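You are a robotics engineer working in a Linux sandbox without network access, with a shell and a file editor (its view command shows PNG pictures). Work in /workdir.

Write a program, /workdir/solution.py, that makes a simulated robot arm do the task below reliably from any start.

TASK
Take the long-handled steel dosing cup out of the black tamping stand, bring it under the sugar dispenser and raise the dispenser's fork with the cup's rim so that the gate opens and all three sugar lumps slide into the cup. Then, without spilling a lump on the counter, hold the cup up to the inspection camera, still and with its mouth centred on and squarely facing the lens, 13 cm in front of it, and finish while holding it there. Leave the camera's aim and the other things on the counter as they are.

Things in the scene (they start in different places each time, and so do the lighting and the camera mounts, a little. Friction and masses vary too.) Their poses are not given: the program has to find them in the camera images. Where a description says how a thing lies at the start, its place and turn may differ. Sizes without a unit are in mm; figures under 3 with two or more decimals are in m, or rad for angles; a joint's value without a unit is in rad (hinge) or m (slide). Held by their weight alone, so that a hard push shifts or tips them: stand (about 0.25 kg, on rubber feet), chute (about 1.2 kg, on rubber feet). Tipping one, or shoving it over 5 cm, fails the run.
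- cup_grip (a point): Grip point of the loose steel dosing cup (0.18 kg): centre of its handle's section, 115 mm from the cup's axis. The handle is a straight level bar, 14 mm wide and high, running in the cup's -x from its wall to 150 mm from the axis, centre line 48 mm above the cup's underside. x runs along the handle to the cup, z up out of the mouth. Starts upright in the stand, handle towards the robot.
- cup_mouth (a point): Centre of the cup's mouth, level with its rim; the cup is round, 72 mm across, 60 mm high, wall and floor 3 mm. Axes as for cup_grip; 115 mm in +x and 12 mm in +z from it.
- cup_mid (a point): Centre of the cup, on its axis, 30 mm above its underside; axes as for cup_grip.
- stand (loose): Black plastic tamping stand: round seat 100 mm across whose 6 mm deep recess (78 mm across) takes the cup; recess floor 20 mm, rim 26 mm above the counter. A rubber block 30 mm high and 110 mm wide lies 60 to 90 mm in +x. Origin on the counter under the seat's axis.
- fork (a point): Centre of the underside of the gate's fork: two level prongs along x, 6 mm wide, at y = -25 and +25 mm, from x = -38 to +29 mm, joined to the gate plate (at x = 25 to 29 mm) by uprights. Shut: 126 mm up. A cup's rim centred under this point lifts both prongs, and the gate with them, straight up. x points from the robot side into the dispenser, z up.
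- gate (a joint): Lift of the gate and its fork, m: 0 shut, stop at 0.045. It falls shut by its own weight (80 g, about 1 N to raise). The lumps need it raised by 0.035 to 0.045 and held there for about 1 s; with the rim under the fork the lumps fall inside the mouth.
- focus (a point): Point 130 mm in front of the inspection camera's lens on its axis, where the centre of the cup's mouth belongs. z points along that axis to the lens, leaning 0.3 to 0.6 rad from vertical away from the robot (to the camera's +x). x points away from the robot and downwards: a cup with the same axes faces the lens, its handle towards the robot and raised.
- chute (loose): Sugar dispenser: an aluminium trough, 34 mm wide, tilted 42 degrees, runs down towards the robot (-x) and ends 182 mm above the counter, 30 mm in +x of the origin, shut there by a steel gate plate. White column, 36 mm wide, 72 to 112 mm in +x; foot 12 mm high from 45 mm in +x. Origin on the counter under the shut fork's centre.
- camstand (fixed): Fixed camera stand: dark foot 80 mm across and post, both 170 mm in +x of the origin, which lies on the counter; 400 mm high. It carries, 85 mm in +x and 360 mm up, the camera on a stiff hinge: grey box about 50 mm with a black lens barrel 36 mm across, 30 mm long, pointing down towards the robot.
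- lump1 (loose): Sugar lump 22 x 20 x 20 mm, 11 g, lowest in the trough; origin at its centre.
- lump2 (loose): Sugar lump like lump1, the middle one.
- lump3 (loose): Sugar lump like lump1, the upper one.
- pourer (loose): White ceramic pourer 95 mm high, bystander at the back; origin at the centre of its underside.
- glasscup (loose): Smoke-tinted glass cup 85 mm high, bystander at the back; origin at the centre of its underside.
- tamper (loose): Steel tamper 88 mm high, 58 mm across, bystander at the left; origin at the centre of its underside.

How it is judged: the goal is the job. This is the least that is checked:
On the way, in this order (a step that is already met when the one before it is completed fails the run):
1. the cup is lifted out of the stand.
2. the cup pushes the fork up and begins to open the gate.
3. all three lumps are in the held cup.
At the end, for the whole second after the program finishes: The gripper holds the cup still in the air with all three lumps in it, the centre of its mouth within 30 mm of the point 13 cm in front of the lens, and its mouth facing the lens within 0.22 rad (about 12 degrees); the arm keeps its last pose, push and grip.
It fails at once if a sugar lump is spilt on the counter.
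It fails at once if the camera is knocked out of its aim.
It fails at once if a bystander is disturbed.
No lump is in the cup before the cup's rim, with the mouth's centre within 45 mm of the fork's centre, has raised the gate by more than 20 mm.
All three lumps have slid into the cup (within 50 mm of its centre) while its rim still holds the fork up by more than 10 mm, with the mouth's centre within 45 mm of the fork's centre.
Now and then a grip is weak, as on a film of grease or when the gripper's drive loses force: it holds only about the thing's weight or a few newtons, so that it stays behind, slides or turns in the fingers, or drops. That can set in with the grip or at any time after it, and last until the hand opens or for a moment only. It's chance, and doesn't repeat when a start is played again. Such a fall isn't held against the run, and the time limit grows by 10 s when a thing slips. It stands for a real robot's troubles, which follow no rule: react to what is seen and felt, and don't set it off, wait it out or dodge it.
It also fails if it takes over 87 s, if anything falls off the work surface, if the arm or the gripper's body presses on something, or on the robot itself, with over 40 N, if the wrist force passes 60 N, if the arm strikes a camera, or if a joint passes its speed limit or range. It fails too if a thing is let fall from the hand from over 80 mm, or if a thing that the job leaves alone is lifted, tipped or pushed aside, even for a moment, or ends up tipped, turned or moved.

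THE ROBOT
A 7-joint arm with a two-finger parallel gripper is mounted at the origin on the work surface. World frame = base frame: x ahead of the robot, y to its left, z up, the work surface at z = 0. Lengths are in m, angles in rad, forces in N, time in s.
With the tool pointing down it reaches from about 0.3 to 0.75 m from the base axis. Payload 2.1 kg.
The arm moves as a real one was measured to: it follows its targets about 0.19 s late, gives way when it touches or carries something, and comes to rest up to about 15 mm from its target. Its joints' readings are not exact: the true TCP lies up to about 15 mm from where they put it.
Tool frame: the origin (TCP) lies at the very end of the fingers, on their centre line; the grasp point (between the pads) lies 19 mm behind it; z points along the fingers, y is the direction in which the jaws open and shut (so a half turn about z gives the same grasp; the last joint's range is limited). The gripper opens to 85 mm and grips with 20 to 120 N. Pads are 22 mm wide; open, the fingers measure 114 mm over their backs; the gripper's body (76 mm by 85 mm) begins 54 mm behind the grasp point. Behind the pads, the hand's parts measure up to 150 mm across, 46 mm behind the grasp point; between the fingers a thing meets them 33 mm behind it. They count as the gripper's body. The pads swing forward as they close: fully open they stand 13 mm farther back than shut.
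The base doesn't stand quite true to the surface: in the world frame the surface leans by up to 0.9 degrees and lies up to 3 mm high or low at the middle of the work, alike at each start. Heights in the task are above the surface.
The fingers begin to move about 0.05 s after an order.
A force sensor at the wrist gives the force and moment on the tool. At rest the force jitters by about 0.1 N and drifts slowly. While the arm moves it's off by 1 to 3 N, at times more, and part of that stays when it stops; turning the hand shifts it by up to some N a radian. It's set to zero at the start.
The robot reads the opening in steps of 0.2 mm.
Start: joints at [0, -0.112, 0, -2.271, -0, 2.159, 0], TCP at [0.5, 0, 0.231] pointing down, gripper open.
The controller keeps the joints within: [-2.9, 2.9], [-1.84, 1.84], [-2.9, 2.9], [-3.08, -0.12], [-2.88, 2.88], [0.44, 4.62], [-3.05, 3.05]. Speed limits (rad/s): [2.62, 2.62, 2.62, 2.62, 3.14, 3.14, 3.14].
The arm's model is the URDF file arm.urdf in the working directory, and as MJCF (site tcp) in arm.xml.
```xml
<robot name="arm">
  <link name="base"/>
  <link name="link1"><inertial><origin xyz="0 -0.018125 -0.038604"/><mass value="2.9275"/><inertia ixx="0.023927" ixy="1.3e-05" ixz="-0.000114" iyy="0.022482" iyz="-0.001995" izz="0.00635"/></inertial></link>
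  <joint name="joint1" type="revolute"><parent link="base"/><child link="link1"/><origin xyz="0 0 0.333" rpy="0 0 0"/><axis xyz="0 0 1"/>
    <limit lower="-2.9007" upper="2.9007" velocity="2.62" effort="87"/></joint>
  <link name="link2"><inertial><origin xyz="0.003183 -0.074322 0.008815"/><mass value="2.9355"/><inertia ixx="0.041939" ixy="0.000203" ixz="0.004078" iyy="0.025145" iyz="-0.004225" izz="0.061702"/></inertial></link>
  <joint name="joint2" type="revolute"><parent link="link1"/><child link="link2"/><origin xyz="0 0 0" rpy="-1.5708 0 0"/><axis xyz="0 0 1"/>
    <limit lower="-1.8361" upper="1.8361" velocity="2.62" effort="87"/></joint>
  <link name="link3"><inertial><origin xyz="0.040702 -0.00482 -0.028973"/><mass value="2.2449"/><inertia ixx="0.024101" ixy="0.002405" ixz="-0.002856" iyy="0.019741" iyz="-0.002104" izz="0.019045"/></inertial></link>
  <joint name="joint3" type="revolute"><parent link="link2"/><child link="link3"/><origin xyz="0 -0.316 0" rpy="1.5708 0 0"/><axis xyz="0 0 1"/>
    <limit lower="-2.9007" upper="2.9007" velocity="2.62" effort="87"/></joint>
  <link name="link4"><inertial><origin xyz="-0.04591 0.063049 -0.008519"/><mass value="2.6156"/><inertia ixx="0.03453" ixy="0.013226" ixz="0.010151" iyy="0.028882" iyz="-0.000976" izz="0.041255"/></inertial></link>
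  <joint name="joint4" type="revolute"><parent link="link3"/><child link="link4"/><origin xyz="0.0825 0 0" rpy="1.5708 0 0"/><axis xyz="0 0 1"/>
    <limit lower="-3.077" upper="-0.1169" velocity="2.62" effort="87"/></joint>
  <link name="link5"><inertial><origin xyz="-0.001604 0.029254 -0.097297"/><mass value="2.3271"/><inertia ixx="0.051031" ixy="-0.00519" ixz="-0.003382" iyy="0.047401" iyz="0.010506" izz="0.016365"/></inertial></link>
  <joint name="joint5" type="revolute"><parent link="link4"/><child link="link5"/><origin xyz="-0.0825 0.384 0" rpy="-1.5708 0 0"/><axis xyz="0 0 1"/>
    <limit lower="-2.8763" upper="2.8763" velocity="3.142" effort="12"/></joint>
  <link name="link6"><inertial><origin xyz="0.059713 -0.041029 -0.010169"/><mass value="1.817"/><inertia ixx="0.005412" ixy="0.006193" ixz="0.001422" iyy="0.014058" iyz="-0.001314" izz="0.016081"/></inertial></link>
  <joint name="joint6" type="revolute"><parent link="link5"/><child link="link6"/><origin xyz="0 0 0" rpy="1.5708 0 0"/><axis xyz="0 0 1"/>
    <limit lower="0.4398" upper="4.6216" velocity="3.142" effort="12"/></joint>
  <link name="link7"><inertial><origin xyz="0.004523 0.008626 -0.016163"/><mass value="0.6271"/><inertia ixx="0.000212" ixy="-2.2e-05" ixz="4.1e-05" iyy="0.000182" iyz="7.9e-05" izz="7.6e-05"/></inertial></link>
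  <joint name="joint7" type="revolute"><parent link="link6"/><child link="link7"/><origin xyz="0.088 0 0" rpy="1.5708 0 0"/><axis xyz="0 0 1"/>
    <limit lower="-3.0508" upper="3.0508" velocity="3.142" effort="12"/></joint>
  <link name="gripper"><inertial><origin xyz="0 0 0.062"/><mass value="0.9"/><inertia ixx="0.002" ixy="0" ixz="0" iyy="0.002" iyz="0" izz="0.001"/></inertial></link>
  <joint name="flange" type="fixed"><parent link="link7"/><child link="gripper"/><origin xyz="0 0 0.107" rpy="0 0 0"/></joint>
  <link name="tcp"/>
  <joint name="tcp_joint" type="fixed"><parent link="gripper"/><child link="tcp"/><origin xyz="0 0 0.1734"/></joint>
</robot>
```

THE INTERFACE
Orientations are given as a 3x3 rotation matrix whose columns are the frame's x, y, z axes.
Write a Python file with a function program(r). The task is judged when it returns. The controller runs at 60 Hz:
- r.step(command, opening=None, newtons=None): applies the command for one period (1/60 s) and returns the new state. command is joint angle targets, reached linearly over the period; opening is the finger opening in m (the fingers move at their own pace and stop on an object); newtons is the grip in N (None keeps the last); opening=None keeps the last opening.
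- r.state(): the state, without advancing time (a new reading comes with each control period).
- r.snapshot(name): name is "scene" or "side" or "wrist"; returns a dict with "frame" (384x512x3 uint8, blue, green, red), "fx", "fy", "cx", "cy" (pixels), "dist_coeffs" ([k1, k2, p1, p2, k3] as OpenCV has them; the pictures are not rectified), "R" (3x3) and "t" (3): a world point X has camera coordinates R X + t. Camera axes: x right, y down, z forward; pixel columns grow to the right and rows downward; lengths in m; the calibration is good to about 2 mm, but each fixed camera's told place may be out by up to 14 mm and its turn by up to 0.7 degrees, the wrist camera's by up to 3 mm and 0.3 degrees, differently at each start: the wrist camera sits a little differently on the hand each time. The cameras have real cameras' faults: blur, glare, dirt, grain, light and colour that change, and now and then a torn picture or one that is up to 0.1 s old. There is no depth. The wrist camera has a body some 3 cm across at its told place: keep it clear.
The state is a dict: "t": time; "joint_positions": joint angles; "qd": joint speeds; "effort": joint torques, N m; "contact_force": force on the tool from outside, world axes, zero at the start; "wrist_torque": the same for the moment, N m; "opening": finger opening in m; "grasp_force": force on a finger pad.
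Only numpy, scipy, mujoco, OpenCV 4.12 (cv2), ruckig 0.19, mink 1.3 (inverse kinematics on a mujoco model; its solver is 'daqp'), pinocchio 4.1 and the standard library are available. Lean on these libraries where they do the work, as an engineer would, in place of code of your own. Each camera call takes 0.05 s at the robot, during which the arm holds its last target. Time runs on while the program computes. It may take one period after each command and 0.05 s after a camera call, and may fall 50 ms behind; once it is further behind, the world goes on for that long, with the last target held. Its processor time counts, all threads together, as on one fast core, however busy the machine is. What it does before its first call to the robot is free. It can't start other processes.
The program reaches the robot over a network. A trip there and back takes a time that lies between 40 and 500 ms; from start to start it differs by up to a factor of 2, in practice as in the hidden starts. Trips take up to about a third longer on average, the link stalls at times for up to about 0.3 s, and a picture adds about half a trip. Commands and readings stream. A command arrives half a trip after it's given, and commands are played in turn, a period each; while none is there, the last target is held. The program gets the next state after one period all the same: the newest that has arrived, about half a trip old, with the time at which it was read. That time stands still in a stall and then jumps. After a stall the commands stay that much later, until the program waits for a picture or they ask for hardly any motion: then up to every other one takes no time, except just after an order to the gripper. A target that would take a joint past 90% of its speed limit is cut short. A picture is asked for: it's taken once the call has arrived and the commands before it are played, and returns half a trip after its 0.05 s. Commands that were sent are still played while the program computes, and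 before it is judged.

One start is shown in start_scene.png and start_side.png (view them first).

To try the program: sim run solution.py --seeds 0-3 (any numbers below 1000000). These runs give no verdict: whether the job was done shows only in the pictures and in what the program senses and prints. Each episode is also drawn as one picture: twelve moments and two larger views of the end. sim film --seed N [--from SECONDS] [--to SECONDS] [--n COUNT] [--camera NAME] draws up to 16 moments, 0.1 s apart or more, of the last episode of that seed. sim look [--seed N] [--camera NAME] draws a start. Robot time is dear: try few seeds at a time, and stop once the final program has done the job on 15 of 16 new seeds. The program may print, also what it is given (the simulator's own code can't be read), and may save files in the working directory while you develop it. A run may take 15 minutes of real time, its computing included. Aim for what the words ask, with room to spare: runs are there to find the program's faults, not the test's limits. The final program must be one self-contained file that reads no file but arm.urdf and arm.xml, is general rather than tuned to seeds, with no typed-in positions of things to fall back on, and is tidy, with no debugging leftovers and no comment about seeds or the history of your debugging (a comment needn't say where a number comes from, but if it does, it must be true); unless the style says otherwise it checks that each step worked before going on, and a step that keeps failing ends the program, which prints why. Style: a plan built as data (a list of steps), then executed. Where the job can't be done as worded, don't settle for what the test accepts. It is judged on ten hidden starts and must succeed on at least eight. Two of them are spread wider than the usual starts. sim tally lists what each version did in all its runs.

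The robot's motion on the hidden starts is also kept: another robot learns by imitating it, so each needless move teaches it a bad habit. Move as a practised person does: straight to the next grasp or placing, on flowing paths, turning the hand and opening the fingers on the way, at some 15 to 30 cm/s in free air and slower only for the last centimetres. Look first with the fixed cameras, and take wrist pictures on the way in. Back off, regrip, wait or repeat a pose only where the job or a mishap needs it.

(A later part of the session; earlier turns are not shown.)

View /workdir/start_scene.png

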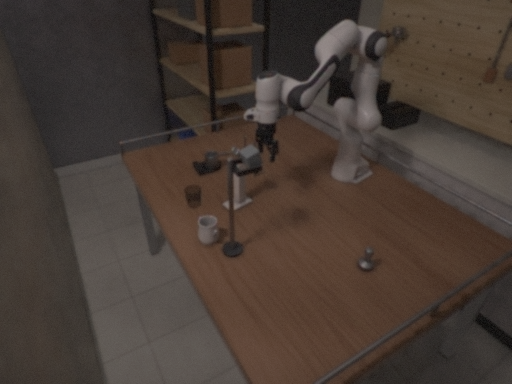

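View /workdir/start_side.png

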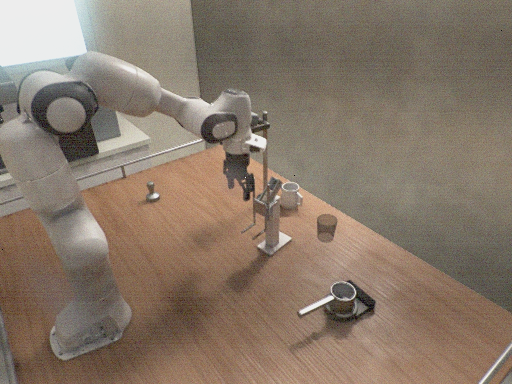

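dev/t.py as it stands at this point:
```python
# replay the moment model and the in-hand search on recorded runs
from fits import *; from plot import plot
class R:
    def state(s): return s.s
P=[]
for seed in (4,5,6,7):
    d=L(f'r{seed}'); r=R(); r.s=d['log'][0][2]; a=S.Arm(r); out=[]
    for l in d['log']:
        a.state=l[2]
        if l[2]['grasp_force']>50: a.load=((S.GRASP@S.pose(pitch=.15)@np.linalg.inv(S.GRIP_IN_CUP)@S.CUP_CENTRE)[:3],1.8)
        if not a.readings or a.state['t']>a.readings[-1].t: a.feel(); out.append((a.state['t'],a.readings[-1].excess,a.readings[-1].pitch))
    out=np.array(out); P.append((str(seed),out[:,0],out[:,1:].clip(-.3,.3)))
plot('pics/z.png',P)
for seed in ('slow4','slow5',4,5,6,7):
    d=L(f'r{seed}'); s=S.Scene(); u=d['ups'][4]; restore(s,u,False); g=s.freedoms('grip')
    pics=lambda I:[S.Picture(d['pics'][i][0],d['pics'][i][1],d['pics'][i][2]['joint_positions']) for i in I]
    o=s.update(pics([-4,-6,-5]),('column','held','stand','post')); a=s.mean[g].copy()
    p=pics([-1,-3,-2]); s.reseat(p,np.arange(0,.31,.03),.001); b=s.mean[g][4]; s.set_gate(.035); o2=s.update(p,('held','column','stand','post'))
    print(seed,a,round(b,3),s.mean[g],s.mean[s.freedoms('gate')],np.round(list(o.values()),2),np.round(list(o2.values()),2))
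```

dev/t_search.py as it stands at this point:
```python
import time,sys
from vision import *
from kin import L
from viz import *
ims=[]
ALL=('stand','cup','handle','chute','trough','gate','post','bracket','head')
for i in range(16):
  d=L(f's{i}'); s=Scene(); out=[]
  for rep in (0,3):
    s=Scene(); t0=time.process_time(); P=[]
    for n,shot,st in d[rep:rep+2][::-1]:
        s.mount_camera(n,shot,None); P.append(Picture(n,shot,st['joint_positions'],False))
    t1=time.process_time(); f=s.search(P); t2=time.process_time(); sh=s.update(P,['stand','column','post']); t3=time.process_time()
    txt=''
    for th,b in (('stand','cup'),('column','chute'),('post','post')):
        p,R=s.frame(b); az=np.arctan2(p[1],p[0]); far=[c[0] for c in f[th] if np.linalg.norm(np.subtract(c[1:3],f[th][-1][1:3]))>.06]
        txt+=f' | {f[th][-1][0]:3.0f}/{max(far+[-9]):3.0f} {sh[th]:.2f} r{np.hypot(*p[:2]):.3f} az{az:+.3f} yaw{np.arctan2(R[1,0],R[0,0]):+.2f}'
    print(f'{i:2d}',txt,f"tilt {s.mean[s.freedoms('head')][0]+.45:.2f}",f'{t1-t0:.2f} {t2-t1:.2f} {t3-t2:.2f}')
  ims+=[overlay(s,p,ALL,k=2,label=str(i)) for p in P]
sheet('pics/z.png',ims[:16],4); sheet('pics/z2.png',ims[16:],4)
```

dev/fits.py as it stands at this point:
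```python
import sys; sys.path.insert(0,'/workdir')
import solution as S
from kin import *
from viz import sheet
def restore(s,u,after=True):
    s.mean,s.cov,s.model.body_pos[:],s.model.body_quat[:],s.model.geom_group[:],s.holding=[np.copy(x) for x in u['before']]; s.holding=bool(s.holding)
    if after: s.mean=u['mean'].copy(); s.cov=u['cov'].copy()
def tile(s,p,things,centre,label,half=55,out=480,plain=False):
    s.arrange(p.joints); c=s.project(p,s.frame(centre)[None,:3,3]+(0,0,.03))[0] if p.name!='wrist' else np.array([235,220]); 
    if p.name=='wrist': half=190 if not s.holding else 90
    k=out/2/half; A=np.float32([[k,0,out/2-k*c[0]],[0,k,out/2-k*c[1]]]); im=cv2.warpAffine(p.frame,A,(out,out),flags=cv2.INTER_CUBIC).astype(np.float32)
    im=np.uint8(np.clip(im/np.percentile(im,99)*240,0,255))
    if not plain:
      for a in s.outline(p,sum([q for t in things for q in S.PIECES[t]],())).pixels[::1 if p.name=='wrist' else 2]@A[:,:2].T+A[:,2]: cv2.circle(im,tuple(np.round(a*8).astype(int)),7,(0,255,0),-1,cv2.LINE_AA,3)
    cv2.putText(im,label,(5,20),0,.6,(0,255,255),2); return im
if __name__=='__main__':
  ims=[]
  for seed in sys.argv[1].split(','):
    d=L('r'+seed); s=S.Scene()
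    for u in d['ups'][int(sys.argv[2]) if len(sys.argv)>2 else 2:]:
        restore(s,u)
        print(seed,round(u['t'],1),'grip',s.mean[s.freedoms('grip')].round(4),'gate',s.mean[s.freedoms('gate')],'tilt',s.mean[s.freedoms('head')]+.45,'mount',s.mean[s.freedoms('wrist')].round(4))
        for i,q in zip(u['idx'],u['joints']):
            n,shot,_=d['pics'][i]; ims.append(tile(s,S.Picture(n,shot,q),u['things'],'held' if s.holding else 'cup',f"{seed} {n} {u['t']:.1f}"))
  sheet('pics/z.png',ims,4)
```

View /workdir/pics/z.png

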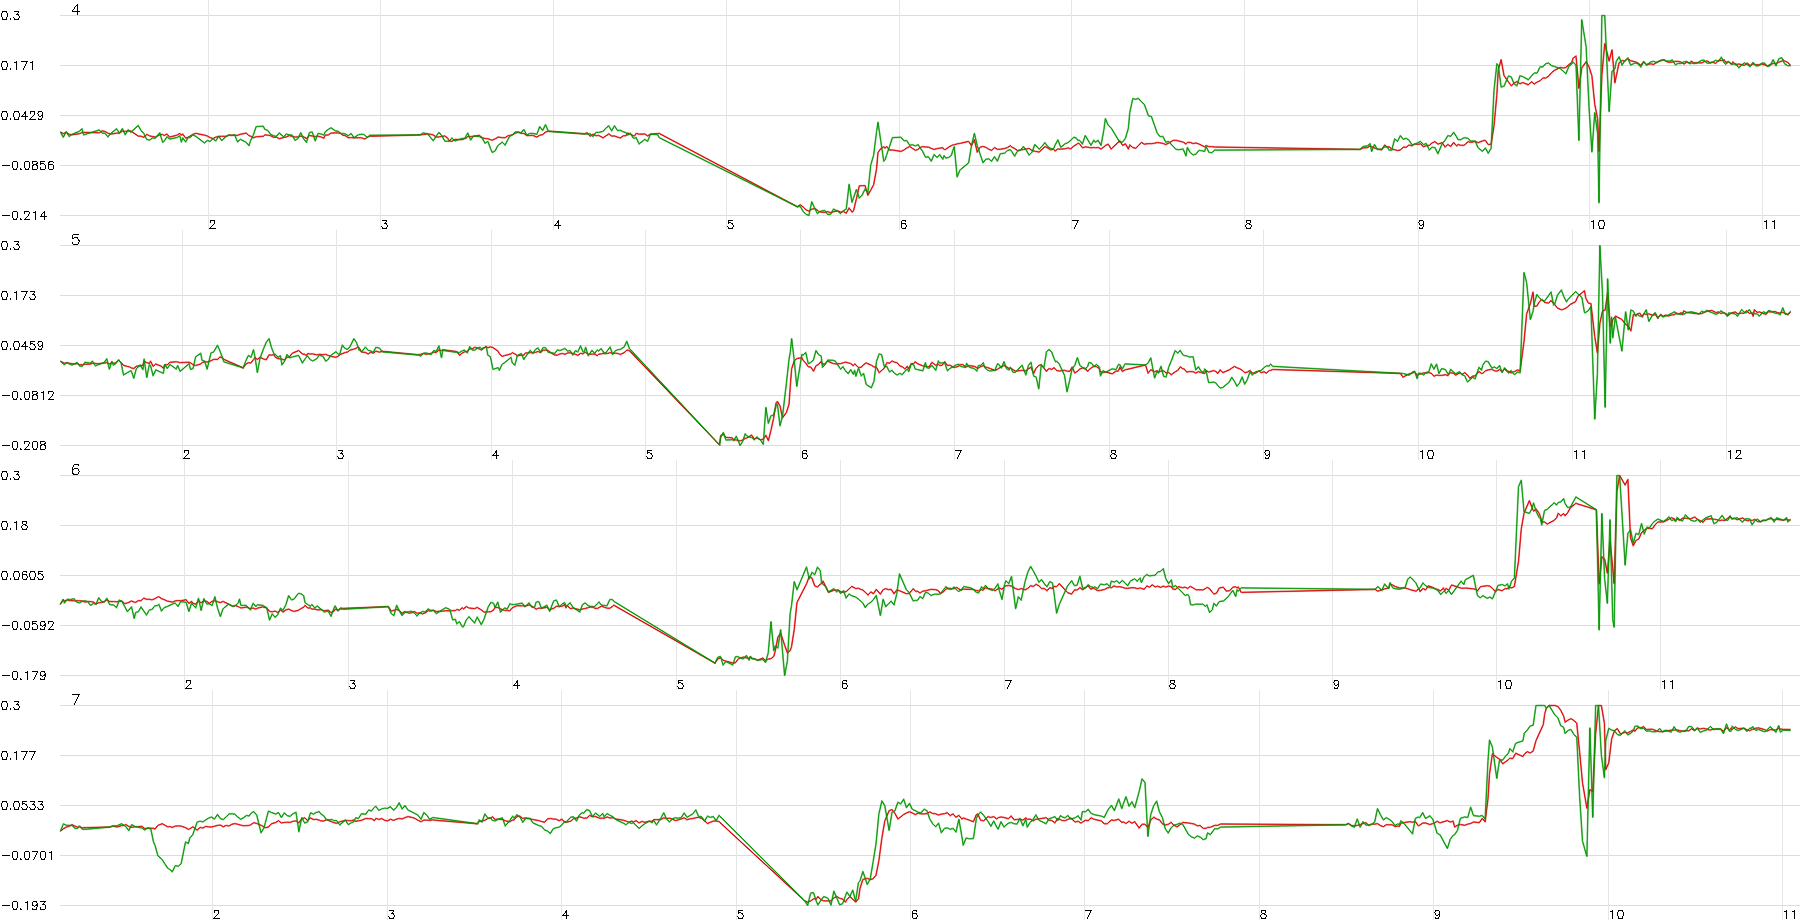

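```bash
cd /workdir; export OMP_NUM_THREADS=1 OPENBLAS_NUM_THREADS=1; sed -i 's/s.model.geom_group\[:\],s.holding=/_,s.holding=/; s/s.holding=bool(s.holding)/s.set_holding(bool(s.holding))/' dev/fits.py; python dev/t.py
cat > dev/t_search.py <<'E'
import time,glob,re
from fits import *
for i in sorted(int(re.findall(r'\d+',f)[0]) for f in glob.glob('data/s[0-9]*.pkl')):
  d=L(f's{i}')
  class R:
    def state(s): return d[0][2]
    def snapshot(s,n): return next(p for m,p,_ in d if m==n)
  j=S.Job(R()); U=j.scene.update; outs=[]
  j.scene.update=lambda *a:(outs.append(U(*a)),outs[-1])[1]; t0=time.process_time()
  try: j.find_things()
  except S.Failed as e: print('FAIL',e)
  txt=''
  for b in('cup','chute','post'):
    F=j.where(b); txt+=f' | {F[0,3]:.3f} {F[1,3]:+.3f} {S.heading(F):+.2f}'
  print(f'{i:3d}',txt,f"tilt {j.scene.mean[j.scene.freedoms('head')][0]+.45:.2f} lean {j.lean:.2f}",*[np.round(list(o.values()),2) for o in outs],f'{time.process_time()-t0:.2f}')
E
python dev/t_search.py
```

```text
slow4 [ 0.0003 -0.0004 -0.      0.0003 -0.001   0.0037] 0.089 [ 0.0005 -0.0003 -0.0002 -0.0002  0.0808  0.0036] [0.0351] [0.31 0.59 0.54 0.4 ] [0.51 0.33 0.55 0.39]
slow5 [ 0.0005 -0.0002 -0.0009  0.0001  0.0002  0.0002] 0.09 [ 0.0005 -0.0002 -0.0008  0.0002  0.0811  0.0005] [0.0333] [0.42 0.64 0.61 0.48] [0.62 0.44 0.6  0.48]
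4 [ 0.0003 -0.0003  0.0002  0.0003 -0.0028  0.0038] 0.087 [ 0.0004 -0.0003  0.0002 -0.0001  0.0774  0.0037] [0.0345] [0.3  0.58 0.56 0.38] [0.54 0.3  0.52 0.37]
5 [ 0.0005 -0.0002 -0.0007  0.0002  0.0001  0.0003] 0.09 [ 0.0005 -0.0002 -0.0006  0.0004  0.0878  0.0004] [0.0339] [0.42 0.65 0.6  0.48] [0.67 0.43 0.59 0.49]
6 [-0.0006 -0.0001  0.0004 -0.0004  0.0039  0.0003] 0.064 [-0.0008 -0.0001  0.0011 -0.0007  0.0667  0.0009] [0.034] [0.4  0.6  0.64 0.49] [0.54 0.39 0.64 0.49]
7 [ 0.0017 -0.0002  0.0005  0.0007  0.0103  0.0009] 0.04 [ 0.0015 -0.0002  0.0008  0.0016  0.074   0.0016] [0.0352] [0.45 0.65 0.6  0.41] [0.55 0.45 0.6  0.42]
  0  | 0.550 -0.248 -0.10 | 0.557 -0.002 +0.31 | 0.724 +0.276 -0.17 tilt 0.46 lean 0.15 [0.56 0.47 0.5  0.57] [1.04 0.74 0.   0.78 0.  ] 0.86
  1  | 0.621 -0.058 +0.09 | 0.625 -0.272 +0.08 | 0.804 +0.273 +0.00 tilt 0.55 lean 0.15 [0.51 0.49 0.51 0.67] [1.01 0.72 0.87 0.   0.  ] 0.89
  2  | 0.486 +0.337 +0.00 | 0.612 -0.034 -0.53 | 0.656 -0.264 -0.16 tilt 0.35 lean 0.15 [0.52 0.48 0.47 0.62] [1.03 0.16 0.   0.73 0.  ] 0.80
  3  | 0.579 -0.089 -0.03 | 0.645 -0.256 -0.14 | 0.747 +0.198 -0.01 tilt 0.47 lean 0.15 [0.54 0.49 0.55 0.58] [0.94 0.81 0.82 0.   0.  ] 0.95
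  4  | 0.609 +0.259 -0.01 | 0.595 -0.036 +0.25 | 0.777 -0.338 +0.00 tilt 0.39 lean 0.15 [0.33 0.36 0.38 0.5 ] [0.94 0.91 0.   0.75 0.  ] 0.85
  5  | 0.582 -0.339 -0.15 | 0.633 +0.252 -0.16 | 0.752 -0.092 -0.14 tilt 0.30 lean 0.15 [0.51 0.38 0.49 0.63] [1.02 0.   0.   0.   0.84] 0.85
  6  | 0.571 -0.259 -0.17 | 0.608 +0.270 -0.08 | 0.762 +0.093 +0.13 tilt 0.49 lean 0.15 [0.58 0.41 0.47 0.64] [0.95 0.5  0.   0.   0.04] 0.84
  7  | 0.538 -0.292 +0.06 | 0.487 +0.008 -0.04 | 0.691 +0.319 -0.07 tilt 0.46 lean 0.15 [0.54 0.48 0.42 0.52] [1.01 0.   0.   0.79 0.  ] 0.83
  8  | 0.589 +0.269 +0.09 | 0.581 -0.311 +0.14 | 0.798 -0.089 -0.08 tilt 0.44 lean 0.15 [0.43 0.45 0.43 0.68] [1.   0.87 0.   0.   0.  ] 0.85
  9  | 0.507 -0.249 +0.22 | 0.638 +0.049 +0.29 | 0.737 +0.314 -0.20 tilt 0.40 lean 0.15 [0.49 0.46 0.53 0.7 ] [1.02 0.58 0.   0.68 0.  ] 1.00
 10  | 0.625 -0.293 -0.32 | 0.633 -0.010 -0.08 | 0.837 +0.248 -0.07 tilt 0.45 lean 0.15 [0.48 0.44 0.47 0.55] [1.   0.   0.   0.74 0.  ] 1.01
 11  | 0.600 -0.051 +0.39 | 0.603 +0.169 -0.26 | 0.773 -0.381 +0.00 tilt 0.56 lean 0.15 [0.42 0.4  0.49 0.52] [0.96 0.78 0.85 0.   0.  ] 0.93
 12  | 0.544 -0.184 -0.17 | 0.586 +0.017 +0.00 | 0.660 +0.424 +0.02 tilt 0.39 lean 0.15 [0.6  0.44 0.54 0.66] [0.93 0.75 0.84 0.85 0.  ] 1.12
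 13  | 0.613 -0.331 -0.11 | 0.569 -0.080 -0.45 | 0.775 +0.281 +0.08 tilt 0.34 lean 0.15 [0.56 0.52 0.5  0.66] [0.97 0.   0.   0.71 0.  ] 1.23
 14  | 0.560 -0.102 +0.25 | 0.570 -0.308 +0.12 | 0.738 +0.155 -0.12 tilt 0.52 lean 0.15 [0.47 0.52 0.51 0.64] [0.91 0.65 0.79 0.   0.  ] 0.97
 15  | 0.511 +0.384 -0.27 | 0.587 -0.209 +0.38 | 0.669 +0.068 +0.13 tilt 0.55 lean 0.15 [0.45 0.51 0.37 0.6 ] [0.84 0.   0.   0.19 0.89] 1.15
```

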